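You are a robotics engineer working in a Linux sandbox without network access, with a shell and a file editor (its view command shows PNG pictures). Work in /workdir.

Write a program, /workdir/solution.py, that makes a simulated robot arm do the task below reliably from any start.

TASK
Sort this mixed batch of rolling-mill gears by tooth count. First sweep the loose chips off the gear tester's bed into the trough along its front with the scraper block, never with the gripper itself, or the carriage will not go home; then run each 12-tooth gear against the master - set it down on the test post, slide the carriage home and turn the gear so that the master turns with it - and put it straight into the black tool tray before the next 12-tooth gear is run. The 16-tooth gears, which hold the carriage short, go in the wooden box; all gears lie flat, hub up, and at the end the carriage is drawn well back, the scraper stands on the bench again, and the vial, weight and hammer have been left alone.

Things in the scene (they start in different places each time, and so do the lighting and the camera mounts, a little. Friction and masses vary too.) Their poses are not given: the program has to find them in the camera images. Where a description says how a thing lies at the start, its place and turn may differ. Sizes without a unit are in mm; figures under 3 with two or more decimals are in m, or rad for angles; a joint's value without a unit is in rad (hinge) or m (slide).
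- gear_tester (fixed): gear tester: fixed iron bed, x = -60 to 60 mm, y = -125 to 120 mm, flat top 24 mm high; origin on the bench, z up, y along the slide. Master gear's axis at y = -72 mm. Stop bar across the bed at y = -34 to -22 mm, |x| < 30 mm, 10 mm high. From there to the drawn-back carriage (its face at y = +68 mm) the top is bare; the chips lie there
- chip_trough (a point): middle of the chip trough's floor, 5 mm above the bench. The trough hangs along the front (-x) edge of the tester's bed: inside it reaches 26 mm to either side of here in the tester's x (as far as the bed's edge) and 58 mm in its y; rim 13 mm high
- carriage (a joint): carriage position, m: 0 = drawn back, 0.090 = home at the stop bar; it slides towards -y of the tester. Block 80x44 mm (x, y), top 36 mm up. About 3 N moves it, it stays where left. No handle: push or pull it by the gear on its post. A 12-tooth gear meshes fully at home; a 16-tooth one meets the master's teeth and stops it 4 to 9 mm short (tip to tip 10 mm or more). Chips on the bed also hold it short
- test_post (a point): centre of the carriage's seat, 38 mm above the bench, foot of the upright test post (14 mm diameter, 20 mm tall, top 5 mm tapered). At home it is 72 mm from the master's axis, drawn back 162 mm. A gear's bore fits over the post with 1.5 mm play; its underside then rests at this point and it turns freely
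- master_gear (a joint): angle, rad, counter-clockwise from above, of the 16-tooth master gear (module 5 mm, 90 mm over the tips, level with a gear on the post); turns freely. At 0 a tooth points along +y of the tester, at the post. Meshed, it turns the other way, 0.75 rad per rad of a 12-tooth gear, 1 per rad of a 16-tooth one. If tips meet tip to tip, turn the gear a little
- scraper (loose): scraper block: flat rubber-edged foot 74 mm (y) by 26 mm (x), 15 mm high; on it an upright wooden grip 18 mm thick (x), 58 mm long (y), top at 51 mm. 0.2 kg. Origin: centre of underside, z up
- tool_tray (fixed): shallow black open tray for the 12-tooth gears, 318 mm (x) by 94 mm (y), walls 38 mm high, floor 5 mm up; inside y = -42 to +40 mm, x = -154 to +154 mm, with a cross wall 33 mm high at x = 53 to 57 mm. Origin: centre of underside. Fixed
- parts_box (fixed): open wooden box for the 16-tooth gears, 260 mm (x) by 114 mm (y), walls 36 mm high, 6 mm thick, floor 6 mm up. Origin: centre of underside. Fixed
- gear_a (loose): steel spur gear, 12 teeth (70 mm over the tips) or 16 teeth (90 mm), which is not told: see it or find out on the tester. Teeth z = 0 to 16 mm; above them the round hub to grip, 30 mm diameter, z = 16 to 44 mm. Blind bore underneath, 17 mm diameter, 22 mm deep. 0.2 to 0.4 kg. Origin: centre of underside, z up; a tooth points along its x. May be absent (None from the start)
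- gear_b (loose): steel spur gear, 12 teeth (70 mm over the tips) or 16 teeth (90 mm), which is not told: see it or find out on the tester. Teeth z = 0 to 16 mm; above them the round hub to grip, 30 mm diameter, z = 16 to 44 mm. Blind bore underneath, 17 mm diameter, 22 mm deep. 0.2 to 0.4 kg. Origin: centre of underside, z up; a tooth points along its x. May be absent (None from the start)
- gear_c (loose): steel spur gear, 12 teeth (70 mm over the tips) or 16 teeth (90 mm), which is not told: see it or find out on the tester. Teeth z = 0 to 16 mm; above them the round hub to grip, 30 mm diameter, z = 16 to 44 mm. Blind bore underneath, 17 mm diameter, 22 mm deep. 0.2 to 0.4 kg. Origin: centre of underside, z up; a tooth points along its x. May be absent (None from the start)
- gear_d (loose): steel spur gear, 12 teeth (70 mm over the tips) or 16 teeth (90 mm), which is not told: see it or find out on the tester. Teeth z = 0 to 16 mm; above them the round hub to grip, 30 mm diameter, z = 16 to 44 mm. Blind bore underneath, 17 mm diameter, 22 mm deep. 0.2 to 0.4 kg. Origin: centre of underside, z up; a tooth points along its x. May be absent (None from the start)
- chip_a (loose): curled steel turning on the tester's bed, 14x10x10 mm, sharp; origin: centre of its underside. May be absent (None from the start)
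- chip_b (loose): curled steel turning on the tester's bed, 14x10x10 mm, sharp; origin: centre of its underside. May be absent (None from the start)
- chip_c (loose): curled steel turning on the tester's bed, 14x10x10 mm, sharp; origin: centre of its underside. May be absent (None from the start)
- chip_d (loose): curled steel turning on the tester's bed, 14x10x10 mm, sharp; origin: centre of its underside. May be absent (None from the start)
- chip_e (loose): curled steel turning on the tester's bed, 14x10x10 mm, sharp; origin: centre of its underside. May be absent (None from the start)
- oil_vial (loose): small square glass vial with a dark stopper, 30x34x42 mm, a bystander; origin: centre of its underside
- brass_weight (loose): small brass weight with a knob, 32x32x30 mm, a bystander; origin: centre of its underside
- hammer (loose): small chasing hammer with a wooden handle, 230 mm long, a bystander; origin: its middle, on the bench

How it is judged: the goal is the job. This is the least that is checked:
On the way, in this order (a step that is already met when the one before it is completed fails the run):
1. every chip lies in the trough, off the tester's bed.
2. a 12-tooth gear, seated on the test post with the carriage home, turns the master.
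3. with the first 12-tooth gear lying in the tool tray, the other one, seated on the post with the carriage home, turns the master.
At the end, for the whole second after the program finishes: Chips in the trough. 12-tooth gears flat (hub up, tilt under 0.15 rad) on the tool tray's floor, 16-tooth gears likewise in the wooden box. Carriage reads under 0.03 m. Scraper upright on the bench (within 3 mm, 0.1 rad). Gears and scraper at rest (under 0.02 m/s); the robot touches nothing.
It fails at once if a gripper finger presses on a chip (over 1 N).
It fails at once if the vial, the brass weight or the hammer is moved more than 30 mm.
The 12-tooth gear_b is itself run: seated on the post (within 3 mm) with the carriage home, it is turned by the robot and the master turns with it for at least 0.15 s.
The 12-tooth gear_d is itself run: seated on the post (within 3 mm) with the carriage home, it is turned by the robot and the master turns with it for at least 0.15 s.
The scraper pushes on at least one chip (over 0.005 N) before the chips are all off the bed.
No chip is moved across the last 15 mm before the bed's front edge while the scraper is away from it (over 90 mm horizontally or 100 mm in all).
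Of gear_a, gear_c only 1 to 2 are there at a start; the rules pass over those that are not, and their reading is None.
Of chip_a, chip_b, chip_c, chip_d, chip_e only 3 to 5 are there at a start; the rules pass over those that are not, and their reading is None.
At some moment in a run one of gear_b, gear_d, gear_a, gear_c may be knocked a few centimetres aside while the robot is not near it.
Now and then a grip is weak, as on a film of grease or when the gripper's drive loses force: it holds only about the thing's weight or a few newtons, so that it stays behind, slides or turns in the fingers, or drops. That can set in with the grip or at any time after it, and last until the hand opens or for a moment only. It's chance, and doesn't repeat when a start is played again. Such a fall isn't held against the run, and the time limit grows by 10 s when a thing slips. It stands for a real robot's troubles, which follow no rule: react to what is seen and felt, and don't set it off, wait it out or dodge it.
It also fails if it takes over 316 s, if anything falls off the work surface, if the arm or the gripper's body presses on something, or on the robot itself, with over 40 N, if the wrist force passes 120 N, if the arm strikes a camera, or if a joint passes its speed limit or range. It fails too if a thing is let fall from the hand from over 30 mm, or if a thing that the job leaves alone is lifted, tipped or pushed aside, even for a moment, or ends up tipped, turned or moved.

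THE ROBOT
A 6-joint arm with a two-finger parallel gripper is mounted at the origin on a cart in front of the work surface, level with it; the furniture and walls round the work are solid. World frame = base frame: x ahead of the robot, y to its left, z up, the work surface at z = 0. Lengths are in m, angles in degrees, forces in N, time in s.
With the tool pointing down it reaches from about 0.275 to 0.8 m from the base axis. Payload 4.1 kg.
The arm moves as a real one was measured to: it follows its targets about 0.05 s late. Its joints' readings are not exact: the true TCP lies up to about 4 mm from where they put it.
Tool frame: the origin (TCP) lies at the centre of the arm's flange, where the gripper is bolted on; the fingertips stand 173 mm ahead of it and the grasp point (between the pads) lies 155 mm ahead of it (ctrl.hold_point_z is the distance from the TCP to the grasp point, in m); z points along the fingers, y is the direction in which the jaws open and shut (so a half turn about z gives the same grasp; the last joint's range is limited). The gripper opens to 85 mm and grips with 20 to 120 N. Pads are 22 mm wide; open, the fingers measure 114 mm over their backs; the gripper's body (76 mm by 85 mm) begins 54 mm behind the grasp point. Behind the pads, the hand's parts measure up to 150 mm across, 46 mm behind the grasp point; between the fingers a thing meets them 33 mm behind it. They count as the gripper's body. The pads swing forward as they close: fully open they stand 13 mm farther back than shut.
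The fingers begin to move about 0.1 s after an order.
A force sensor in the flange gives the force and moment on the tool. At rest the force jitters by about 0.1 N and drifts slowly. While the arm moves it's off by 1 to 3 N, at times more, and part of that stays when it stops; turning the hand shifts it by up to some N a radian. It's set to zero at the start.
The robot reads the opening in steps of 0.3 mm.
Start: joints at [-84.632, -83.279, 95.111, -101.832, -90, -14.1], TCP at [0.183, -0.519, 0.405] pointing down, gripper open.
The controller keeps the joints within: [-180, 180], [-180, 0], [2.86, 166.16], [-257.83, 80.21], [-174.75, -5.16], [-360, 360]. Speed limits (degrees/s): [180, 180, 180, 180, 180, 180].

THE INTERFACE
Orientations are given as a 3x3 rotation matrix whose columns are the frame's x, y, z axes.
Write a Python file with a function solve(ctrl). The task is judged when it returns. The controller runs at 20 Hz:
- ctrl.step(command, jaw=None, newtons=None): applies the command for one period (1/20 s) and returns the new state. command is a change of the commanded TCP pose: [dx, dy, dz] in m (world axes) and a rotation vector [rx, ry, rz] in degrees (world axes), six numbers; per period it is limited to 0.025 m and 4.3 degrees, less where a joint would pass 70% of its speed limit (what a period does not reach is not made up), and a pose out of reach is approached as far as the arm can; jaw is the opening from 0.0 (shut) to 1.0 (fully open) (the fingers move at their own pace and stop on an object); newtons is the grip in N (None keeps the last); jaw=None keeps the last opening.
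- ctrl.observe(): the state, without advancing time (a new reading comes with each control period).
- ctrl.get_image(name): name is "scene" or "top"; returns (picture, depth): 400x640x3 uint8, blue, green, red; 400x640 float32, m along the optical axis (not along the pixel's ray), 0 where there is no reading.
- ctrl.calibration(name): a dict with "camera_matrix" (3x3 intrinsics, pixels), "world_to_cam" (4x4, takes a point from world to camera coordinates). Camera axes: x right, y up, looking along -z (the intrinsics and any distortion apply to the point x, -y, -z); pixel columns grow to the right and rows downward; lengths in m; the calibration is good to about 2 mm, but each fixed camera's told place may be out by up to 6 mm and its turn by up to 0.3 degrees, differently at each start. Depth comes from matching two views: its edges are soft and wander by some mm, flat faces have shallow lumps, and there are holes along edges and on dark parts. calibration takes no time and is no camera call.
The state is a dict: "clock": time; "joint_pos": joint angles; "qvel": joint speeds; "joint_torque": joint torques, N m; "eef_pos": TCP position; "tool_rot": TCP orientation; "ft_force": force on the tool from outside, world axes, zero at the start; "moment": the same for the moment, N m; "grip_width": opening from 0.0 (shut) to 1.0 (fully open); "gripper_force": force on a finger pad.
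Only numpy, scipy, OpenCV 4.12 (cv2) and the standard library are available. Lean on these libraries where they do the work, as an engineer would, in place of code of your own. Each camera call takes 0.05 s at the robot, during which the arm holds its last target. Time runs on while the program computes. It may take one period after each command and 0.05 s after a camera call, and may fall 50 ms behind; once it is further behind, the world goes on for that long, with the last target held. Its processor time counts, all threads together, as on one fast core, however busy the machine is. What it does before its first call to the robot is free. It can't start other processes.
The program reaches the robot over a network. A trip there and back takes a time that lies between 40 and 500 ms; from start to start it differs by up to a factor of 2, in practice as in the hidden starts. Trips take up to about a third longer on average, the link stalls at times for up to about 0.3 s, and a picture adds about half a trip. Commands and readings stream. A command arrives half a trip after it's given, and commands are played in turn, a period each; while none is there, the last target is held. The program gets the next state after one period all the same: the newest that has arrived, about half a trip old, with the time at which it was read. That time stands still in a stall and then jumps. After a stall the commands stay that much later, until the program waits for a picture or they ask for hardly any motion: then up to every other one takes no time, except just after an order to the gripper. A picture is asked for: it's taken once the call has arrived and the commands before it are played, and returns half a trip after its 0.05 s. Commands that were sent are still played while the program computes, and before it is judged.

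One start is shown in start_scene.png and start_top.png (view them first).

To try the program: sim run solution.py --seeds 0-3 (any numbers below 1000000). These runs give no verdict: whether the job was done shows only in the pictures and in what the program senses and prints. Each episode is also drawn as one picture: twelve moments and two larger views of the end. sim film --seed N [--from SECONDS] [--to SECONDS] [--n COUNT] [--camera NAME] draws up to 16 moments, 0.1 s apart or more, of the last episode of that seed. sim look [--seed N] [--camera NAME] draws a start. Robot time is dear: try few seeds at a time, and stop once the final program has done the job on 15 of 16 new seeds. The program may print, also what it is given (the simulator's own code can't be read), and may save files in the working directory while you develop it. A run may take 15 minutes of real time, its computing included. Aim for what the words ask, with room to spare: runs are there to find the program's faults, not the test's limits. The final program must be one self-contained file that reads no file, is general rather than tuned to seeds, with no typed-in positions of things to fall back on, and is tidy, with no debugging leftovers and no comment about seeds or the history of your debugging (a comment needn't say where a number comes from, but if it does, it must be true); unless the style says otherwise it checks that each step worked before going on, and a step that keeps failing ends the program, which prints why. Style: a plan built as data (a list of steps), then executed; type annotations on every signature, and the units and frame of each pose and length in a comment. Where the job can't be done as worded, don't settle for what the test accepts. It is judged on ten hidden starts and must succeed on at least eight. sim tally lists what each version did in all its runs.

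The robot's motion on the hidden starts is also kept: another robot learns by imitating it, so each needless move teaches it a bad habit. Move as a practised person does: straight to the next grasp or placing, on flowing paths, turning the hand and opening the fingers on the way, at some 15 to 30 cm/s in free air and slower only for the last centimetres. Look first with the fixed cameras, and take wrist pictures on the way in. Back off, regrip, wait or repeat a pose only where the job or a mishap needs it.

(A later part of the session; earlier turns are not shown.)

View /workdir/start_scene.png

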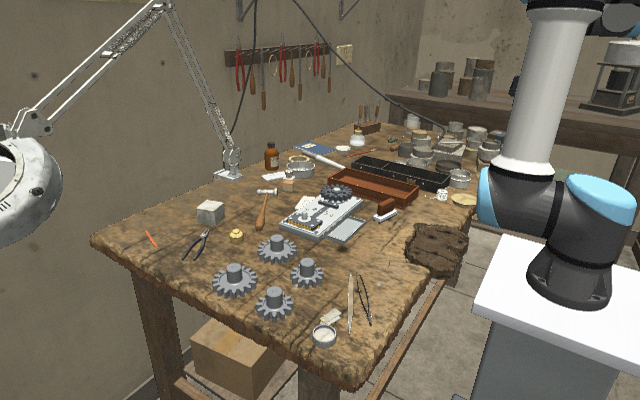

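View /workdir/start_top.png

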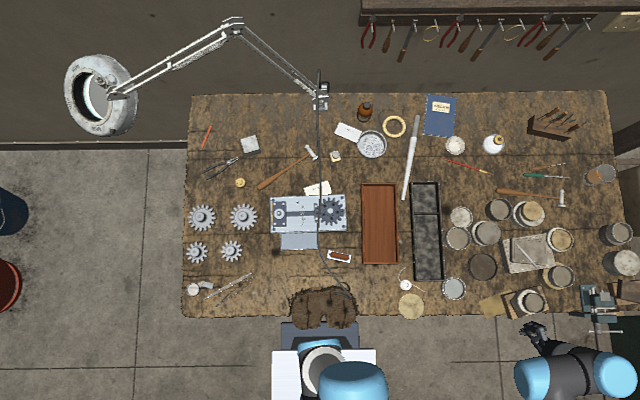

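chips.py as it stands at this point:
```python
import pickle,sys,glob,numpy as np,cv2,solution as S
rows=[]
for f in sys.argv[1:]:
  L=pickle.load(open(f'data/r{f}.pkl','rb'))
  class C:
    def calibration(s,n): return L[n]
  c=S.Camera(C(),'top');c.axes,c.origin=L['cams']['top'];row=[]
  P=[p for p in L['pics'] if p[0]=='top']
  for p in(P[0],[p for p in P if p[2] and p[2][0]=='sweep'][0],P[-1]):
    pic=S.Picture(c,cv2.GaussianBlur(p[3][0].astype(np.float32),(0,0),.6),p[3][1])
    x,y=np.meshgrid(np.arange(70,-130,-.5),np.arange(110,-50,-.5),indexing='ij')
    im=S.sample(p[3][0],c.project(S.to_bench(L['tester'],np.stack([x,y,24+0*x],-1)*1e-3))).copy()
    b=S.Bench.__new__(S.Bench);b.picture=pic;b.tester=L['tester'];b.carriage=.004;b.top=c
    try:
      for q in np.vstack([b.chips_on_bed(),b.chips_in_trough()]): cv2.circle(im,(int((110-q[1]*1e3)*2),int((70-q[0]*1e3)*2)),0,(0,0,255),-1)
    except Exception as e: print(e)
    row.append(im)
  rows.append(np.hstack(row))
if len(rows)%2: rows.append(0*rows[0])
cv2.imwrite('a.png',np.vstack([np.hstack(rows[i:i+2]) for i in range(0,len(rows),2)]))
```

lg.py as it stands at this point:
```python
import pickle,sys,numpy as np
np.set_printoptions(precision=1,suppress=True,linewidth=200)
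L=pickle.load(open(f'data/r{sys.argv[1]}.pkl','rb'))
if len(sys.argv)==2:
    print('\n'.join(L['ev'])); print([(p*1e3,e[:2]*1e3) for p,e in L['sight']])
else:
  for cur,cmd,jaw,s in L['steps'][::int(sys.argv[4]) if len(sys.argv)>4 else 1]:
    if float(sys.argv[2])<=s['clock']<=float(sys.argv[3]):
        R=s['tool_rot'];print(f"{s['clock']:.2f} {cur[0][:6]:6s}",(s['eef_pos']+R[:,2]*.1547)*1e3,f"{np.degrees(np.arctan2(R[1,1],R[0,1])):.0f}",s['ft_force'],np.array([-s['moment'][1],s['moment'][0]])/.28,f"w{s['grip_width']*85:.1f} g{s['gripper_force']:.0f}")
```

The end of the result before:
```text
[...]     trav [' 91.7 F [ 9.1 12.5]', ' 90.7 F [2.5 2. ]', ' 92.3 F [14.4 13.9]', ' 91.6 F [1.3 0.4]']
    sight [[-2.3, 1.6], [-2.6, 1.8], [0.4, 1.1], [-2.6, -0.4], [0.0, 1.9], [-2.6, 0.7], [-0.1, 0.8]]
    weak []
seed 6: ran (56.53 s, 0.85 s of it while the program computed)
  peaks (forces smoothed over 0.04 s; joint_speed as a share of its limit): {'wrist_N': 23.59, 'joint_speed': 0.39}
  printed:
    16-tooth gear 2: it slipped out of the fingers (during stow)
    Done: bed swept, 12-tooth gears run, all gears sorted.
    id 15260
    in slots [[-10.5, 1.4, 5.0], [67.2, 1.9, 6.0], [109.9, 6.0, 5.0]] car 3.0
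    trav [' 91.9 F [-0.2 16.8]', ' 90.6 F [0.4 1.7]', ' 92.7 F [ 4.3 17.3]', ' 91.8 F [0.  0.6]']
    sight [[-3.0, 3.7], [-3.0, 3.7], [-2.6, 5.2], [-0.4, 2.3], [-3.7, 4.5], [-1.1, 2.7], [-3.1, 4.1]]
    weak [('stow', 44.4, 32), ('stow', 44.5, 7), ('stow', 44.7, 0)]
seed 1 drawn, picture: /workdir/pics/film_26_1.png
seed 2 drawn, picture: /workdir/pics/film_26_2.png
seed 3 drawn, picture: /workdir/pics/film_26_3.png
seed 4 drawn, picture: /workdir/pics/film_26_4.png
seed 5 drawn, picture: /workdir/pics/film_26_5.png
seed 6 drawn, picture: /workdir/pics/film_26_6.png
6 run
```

```bash
cd /workdir; python3 lg.py 45467 | tail -6; python3 lg.py 47291; python3 lg.py 47291 28 32.6 3; python3 lg.py 15260 | tail -7; python3 lg.py 15260 43.8 45 1; python3 chips.py 44430 56126 45467 50644 47291 15260
cat > pics.py <<'E'
import pickle,sys,numpy as np,cv2
L=pickle.load(open(f'data/r{sys.argv[1]}.pkl','rb'))
P=[p for p in L['pics'] if float(sys.argv[2])<=p[1]['clock']<=float(sys.argv[3])][:6];o=[]
for n,st,cur,(im,dep) in P:
    a=cv2.resize(im[130:330,160:480],None,fx=3,fy=3,interpolation=cv2.INTER_CUBIC);cv2.putText(a,f"{n} {st['clock']:.1f} {cur}",(5,20),0,.6,(0,255,255),2);o.append(a)
if len(o)%2:o.append(0*a)
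cv2.imwrite('b.png',np.vstack([np.hstack(o[i:i+2]) for i in range(0,len(o),2)]))
E
python3 pics.py 45467 43 60
```

View /workdir/a.png

View /workdir/b.png

```text
38.8 stow 12-tooth gear 2 [ 513.4 -325.5    5.   -19. ]
43.4 pick 16-tooth gear 1 [455.2 242.1   0.    5.4]
46.5 stow 16-tooth gear 1 [ 601.9 -183.7    6.     5.4]
49.5 pick 16-tooth gear 3 [591.6 382.1   0.   10.1]
55.2 recover 16-tooth gear 3 [591.6 382.1   0.   10.1]
[(array([441.4, -59.1]), array([2.6, 1.1])), (array([438.7, -60.2]), array([2.3, 1.1])), (array([618.7, 245.4]), array([3. , 1.5])), (array([ 626.3, -325.2]), array([ 4.1, -0.4])), (array([458. , 392.1]), array([2. , 1.8])), (array([ 509.9, -325.7]), array([ 3.7, -0.1])), (array([452.7, 240.7]), array([2.3, 0.7])), (array([ 598.7, -184.1]), array([3.4, 0.4])), (array([489.1, 176.5]), array([2.6, 0.7])), (array([ 183.3, -518.5]), array([ 1.9, -5.3]))]
4.4 pick scraper [450.9 -22.1   0.   43.3]
10.5 sweep scraper [450.9 -22.1   0.   43.3]
11.0 put_away scraper [450.9 -22.1   0.   43.3]
14.5 pick 12-tooth gear 3 [636.5 298.5   0.   -0.2]
16.7 seat 12-tooth gear 3 [636.5 298.5   0.   -0.2] trav 2.5 F [-4.5  0.7]
18.4 slide_home 12-tooth gear 3 [636.5 298.5   0.   -0.2] trav 91.7 F [ 9.1 12.5]
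19.7 turn 12-tooth gear 3 [636.5 298.5   0.   -0.2] trav 90.7 F [2.5 2. ]
20.7 draw_back 12-tooth gear 3 [591.5 136.1  38.  -48.7] trav 1.3 F [-1.6 -2.7]
24.0 stow 12-tooth gear 3 [ 614.  -321.9    5.   -32.9]
29.2 pick 12-tooth gear 1 [449.1 398.6   0.   -4.5]
31.9 seat 12-tooth gear 1 [449.1 398.6   0.   -4.5] trav 3.6 F [ 4. -1.]
33.6 slide_home 12-tooth gear 1 [449.1 398.6   0.   -4.5] trav 92.3 F [14.4 13.9]
35.0 turn 12-tooth gear 1 [449.1 398.6   0.   -4.5] trav 91.6 F [1.3 0.4]
35.9 draw_back 12-tooth gear 1 [591.8 137.7  38.  -34.4] trav 1.4 F [-1.7 -2.6]
39.2 stow 12-tooth gear 1 [ 498.5 -322.3    5.   -14.2]
43.9 pick 16-tooth gear 2 [515.8 307.3   0.    2.5]
47.1 stow 16-tooth gear 2 [ 644.  -170.4    6.     2.5]
49.2 inspect  
[(array([450.9, -22.1]), array([-2.3,  1.6])), (array([453.1, -23.6]), array([-2.6,  1.8])), (array([639. , 296.8]), array([0.4, 1.1])), (array([ 616.1, -323.5]), array([-2.6, -0.4])), (array([449.9, 397.4]), array([0. , 1.9])), (array([ 500.9, -322.6]), array([-2.6,  0.7])), (array([516.2, 305.8]), array([-0.1,  0.8])), (array([ 346.7, -387.5]), array([-3.4, -0.4]))]
28.19 pick   [449.9 397.4  88. ] -150 [-0.7 -0.4  0.3] [-0.1 -0. ] w50.1 g0
28.34 pick   [449.9 397.5  86.9] -150 [-0.3 -0.6  0.9] [-0.1 -0.1] w50.1 g0
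28.49 pick   [449.9 397.4  74.2] -150 [-0.8  0.3  0.6] [-0.1  0. ] w50.1 g0
28.64 pick   [449.3 396.9  52.9] -150 [-1.2 -0.2 -0.2] [-0.1  0. ] w50.1 g0
28.79 pick   [449.  396.8  41.8] -150 [-1.1 -0.6 -0. ] [-0.1 -0.1] w50.1 g0
28.94 pick   [449.  396.8  39.8] -150 [-0.5 -0.5  0.2] [-0.1  0. ] w50.1 g0
29.09 pick   [449.1 396.8  40. ] -150 [-0.7 -0.7  0.1] [-0.1 -0. ] w41.7 g0
29.24 seat   [449.3 396.9  40.3] -150 [-0.8 -0.6  3.4] [-0.1 -0.1] w28.5 g40
29.39 seat   [448.9 396.7  41. ] -150 [-0.9 -0.6 -3.6] [-0. -0.] w28.5 g40
29.54 seat   [448.7 396.6  54.1] -150 [ 0.1 -0.7 -4.9] [-0.1 -0.1] w28.5 g40
29.69 seat   [449.  396.6  83.1] -150 [-1.   0.1 -3.3] [-0.2  0.1] w28.5 g40
29.84 seat   [454.5 386.8 106. ] -150 [-1.8  0.4 -2.3] [-0.5  0.5] w28.5 g40
29.99 seat   [470.  358.4 117.6] -148 [-0.6  0.6 -1.8] [-0.2  0.2] w28.5 g40
30.14 seat   [489.7 322.2 120.8] -146 [-1.2 -0.4 -2.7] [-0.1 -0.1] w28.5 g40
30.29 seat   [509.3 285.8 120.8] -144 [-1.   0.1 -2.2] [-0.2  0. ] w28.5 g40
30.44 seat   [529.1 249.5 120.8] -142 [-1.5 -0.4 -1.9] [-0.2  0. ] w28.5 g40
30.59 seat   [548.8 213.2 120.7] -140 [-0.9  0.3 -1.3] [-0.2 -0. ] w28.5 g40
30.74 seat   [568.6 176.9 119.8] -138 [-0.4 -0.1 -2.2] [-0.3 -0.1] w28.5 g40
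30.89 seat   [585.7 145.5 115.4] -136 [-1.1 -1.7 -1.9] [ 0.  -0.6] w28.5 g40
31.04 seat   [592.8 132.1 105.6] -136 [-1.  -1.7 -2.2] [ 0.1 -0.6] w28.5 g40
31.19 seat   [592.6 132.4  98.3] -136 [-1.6 -1.3 -2.3] [-0.3 -0.1] w28.5 g40
31.34 seat   [592.7 132.5  93.9] -136 [-0.6 -1.2 -1.3] [ 0.3 -0.1] w28.5 g40
31.49 seat   [593.  132.4  89.7] -136 [ 2.  -1.2 -1.9] [ 3.1 -0.3] w28.5 g40
31.64 seat   [593.1 132.4  85.3] -136 [ 2.2 -1.7 -1.4] [ 3.4 -0.3] w28.5 g40
31.79 seat   [593.1 132.4  80.9] -136 [ 2.5 -1.5 -1.6] [ 3.9 -0.4] w28.5 g40
31.94 seat   [593.1 132.4  78.4] -136 [ 3.  -2.   1.8] [ 4. -1.] w28.5 g40
32.09 slide_ [593.2 132.2  78.4] -136 [1.7 0.7 2.1] [2.9 1.5] w28.5 g40
32.24 slide_ [592.5 125.7  78.3] -136 [ 3.9  4.  -0.1] [4.7 3.9] w28.5 g40
32.39 slide_ [591.2 111.   78.3] -136 [ 4.7  3.1 -1.4] [5.7 3.6] w28.5 g40
32.54 slide_ [589.8  96.   78.3] -136 [ 5.9  3.  -1.6] [7.  3.4] w28.5 g40
44.2 pick 16-tooth gear 2 [533.8 247.9   0.   -5.7]
44.8 stow 16-tooth gear 2 [533.8 247.9   0.   -5.7]
46.6 recover 16-tooth gear 2 [532.3 247.5   0.   -7.9]
49.6 pick 16-tooth gear 2 [532.3 247.5   0.   -7.9]
52.7 stow 16-tooth gear 2 [ 630.8 -189.     6.    -7.9]
54.7 inspect  
[(array([430.1, -80.6]), array([-3. ,  3.7])), (array([433. , -84.3]), array([-3. ,  3.7])), (array([620.8, 314.7]), array([-2.6,  5.2])), (array([ 612. , -329.1]), array([-0.4,  2.3])), (array([496.1, 342.7]), array([-3.7,  4.5])), (array([ 495.1, -331.9]), array([-1.1,  2.7])), (array([536.9, 243.3]), array([-3.1,  4.1])), (array([514. ,  78.6]), array([-3. ,  3.7])), (array([535.4, 243.3]), array([-3.,  4.])), (array([ 340.9, -392.7]), array([-1.5,  0.3]))]
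43.83 pick   [536.8 243.6  40.3] 20 [ -4.9 -11.2   0.2] [-0.4 -1.2] w50.1 g0
43.88 pick   [536.8 243.6  39.9] 20 [ -4.8 -11.1   0.1] [-0.4 -1.2] w50.1 g0
43.92 pick   [536.9 243.6  39.8] 20 [ -4.9 -11.2   0.6] [-0.5 -1.2] w50.1 g0
43.98 pick   [536.9 243.6  39.9] 20 [ -5.  -11.4   0.5] [-0.4 -1.2] w50.1 g0
44.02 pick   [536.9 243.6  40. ] 20 [ -4.9 -11.4   0.5] [-0.5 -1.2] w47.5 g0
44.08 pick   [536.9 243.6  40. ] 20 [ -4.8 -11.6   0.1] [-0.4 -1.2] w40.6 g0
44.12 pick   [536.9 243.6  40. ] 20 [ -4.8 -11.4   0.4] [-0.5 -1.2] w33.0 g0
44.17 pick   [537.1 243.7  40.3] 20 [ -4.8 -11.5   3.1] [ 0. -1.] w28.5 g40
44.23 stow   [537.1 243.7  40.3] 20 [ -4.8 -11.1   3.4] [-0.3 -1.1] w28.5 g40
44.27 stow   [537.1 243.7  40.3] 20 [ -4.3 -11.1   2.7] [ 0.1 -1. ] w28.5 g40
44.33 stow   [537.  243.6  40.4] 20 [ -4.9 -11.4  -2.9] [-0.1 -1. ] w28.5 g39
44.38 stow   [536.7 243.6  41.3] 20 [ -5.2 -11.3  -3.9] [-0.4 -1. ] w28.8 g32
44.42 stow   [536.6 243.5  43.9] 20 [ -4.9 -11.2  -2.1] [-0.4 -1.1] w29.4 g12
44.48 stow   [536.6 243.5  48.6] 20 [ -5.4 -11.1  -2.6] [-0.5 -1.2] w29.4 g10
44.52 stow   [536.6 243.5  55.6] 20 [ -5.6 -11.8  -2.2] [-1.  -1.3] w29.4 g7
44.58 stow   [536.6 243.5  64.7] 20 [ -5.7 -11.7  -1.4] [-1.2 -1.4] w28.8 g4
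44.62 stow   [536.8 243.6  74.9] 20 [ -5.2 -10.9  -0.3] [-0.6 -1.1] w21.0 g0
44.67 stow   [537.  243.4  84.8] 20 [ -4.6 -10.6  -0.4] [-0.6 -0.7] w13.1 g0
44.73 stow   [537.4 242.   93.4] 20 [ -5.1 -11.2   0.1] [-0.6 -1.1] w5.0 g0
44.77 stow   [537.9 240.  100.2] 20 [ -4.2 -11.6   0.2] [-0.6 -1.3] w0.3 g0
44.83 recove [538.3 238.5 104.9] 20 [ -4.6 -11.8   0. ] [-0.6 -1.3] w0.0 g0
44.88 recove [538.5 237.7 107.5] 20 [ -4.7 -11.8   0.2] [-0.6 -1.4] w0.0 g0
44.92 recove [538.5 237.4 108.2] 20 [ -4.8 -11.4  -0.4] [-0.5 -1.2] w0.0 g0
44.98 recove [538.4 237.4 108.1] 20 [ -4.8 -11.6  -0.5] [-0.6 -1.2] w0.0 g0
```

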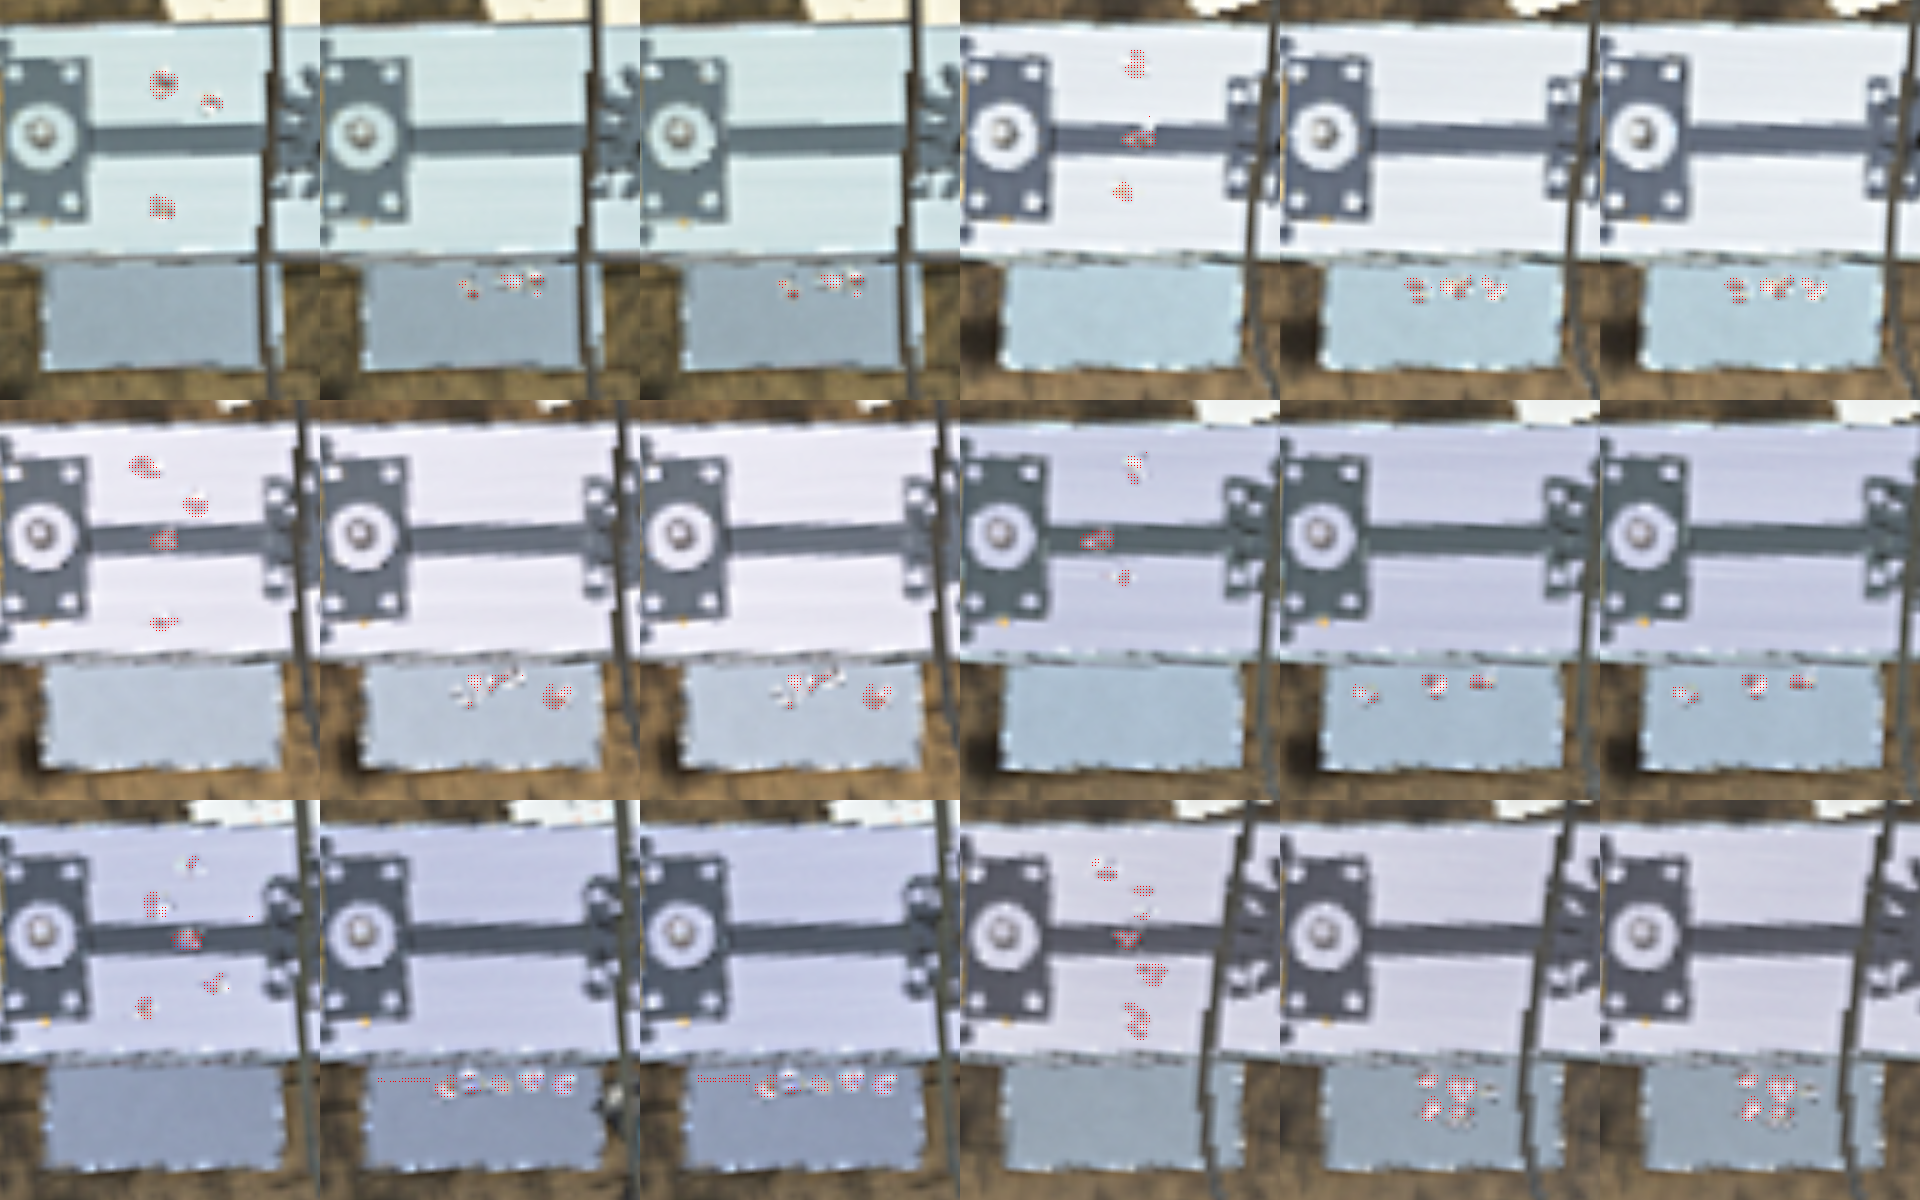

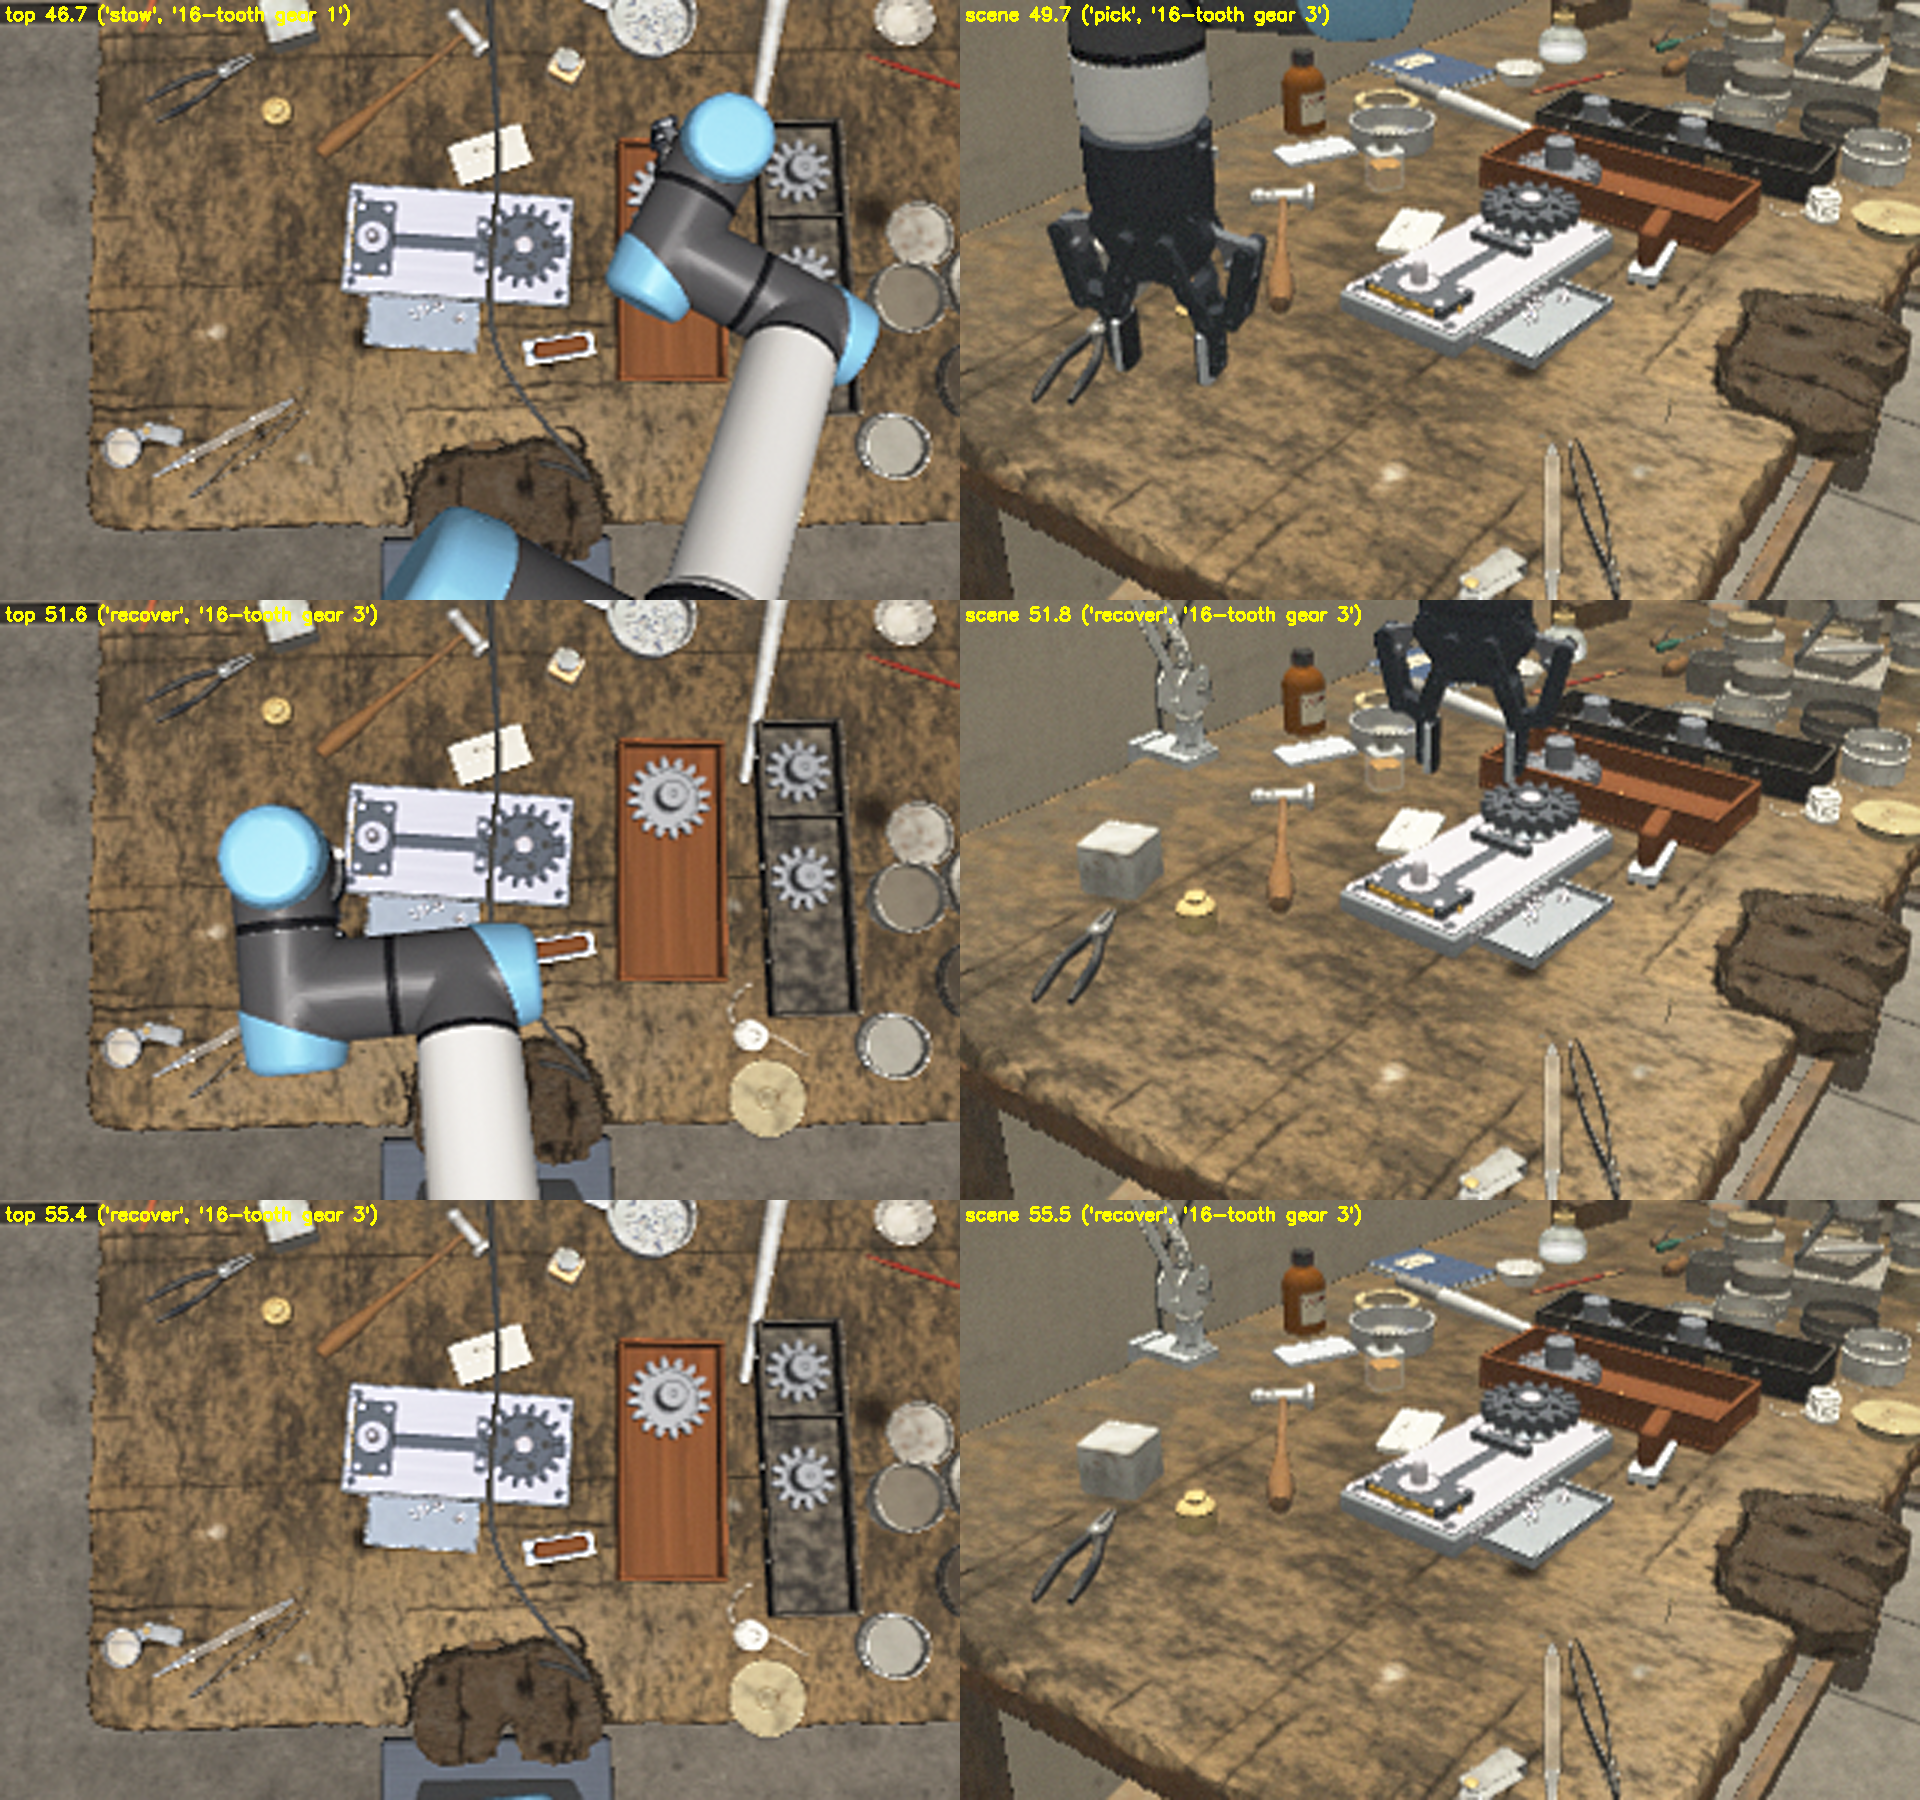

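```bash
cd /workdir; python3 lg.py 45467 | head -16; python3 pics.py 45467 0 24
```

View /workdir/pics/film_26_3.png

```text
4.4 pick scraper [441.4 -59.1   0.    8.2]
10.1 sweep scraper [441.4 -59.1   0.    8.2]
10.5 put_away scraper [441.4 -59.1   0.    8.2]
14.3 pick 12-tooth gear 4 [621.2 246.6   0.    2.8]
16.4 seat 12-tooth gear 4 [621.2 246.6   0.    2.8] trav 2.4 F [0.3 0.9]
18.1 slide_home 12-tooth gear 4 [621.2 246.6   0.    2.8] trav 91.9 F [ 5.3 16.9]
19.4 turn 12-tooth gear 4 [621.2 246.6   0.    2.8] trav 91.0 F [0.8 1. ]
20.4 draw_back 12-tooth gear 4 [560.7 138.7  38.  -53.5] trav 1.5 F [-2.  -2.6]
23.7 stow 12-tooth gear 4 [ 628.8 -324.     5.   -34.9]
28.9 pick 12-tooth gear 2 [460.9 393.4   0.    7.5]
31.6 seat 12-tooth gear 2 [460.9 393.4   0.    7.5] trav 3.0 F [1.  0.3]
33.2 slide_home 12-tooth gear 2 [460.9 393.4   0.    7.5] trav 92.4 F [ 8.4 13.2]
34.6 turn 12-tooth gear 2 [460.9 393.4   0.    7.5] trav 91.8 F [0.7 0.2]
35.5 draw_back 12-tooth gear 2 [560.4 140.2  38.  -39.9] trav 1.7 F [-2.7 -2.5]
38.8 stow 12-tooth gear 2 [ 513.4 -325.5    5.   -19. ]
43.4 pick 16-tooth gear 1 [455.2 242.1   0.    5.4]
```

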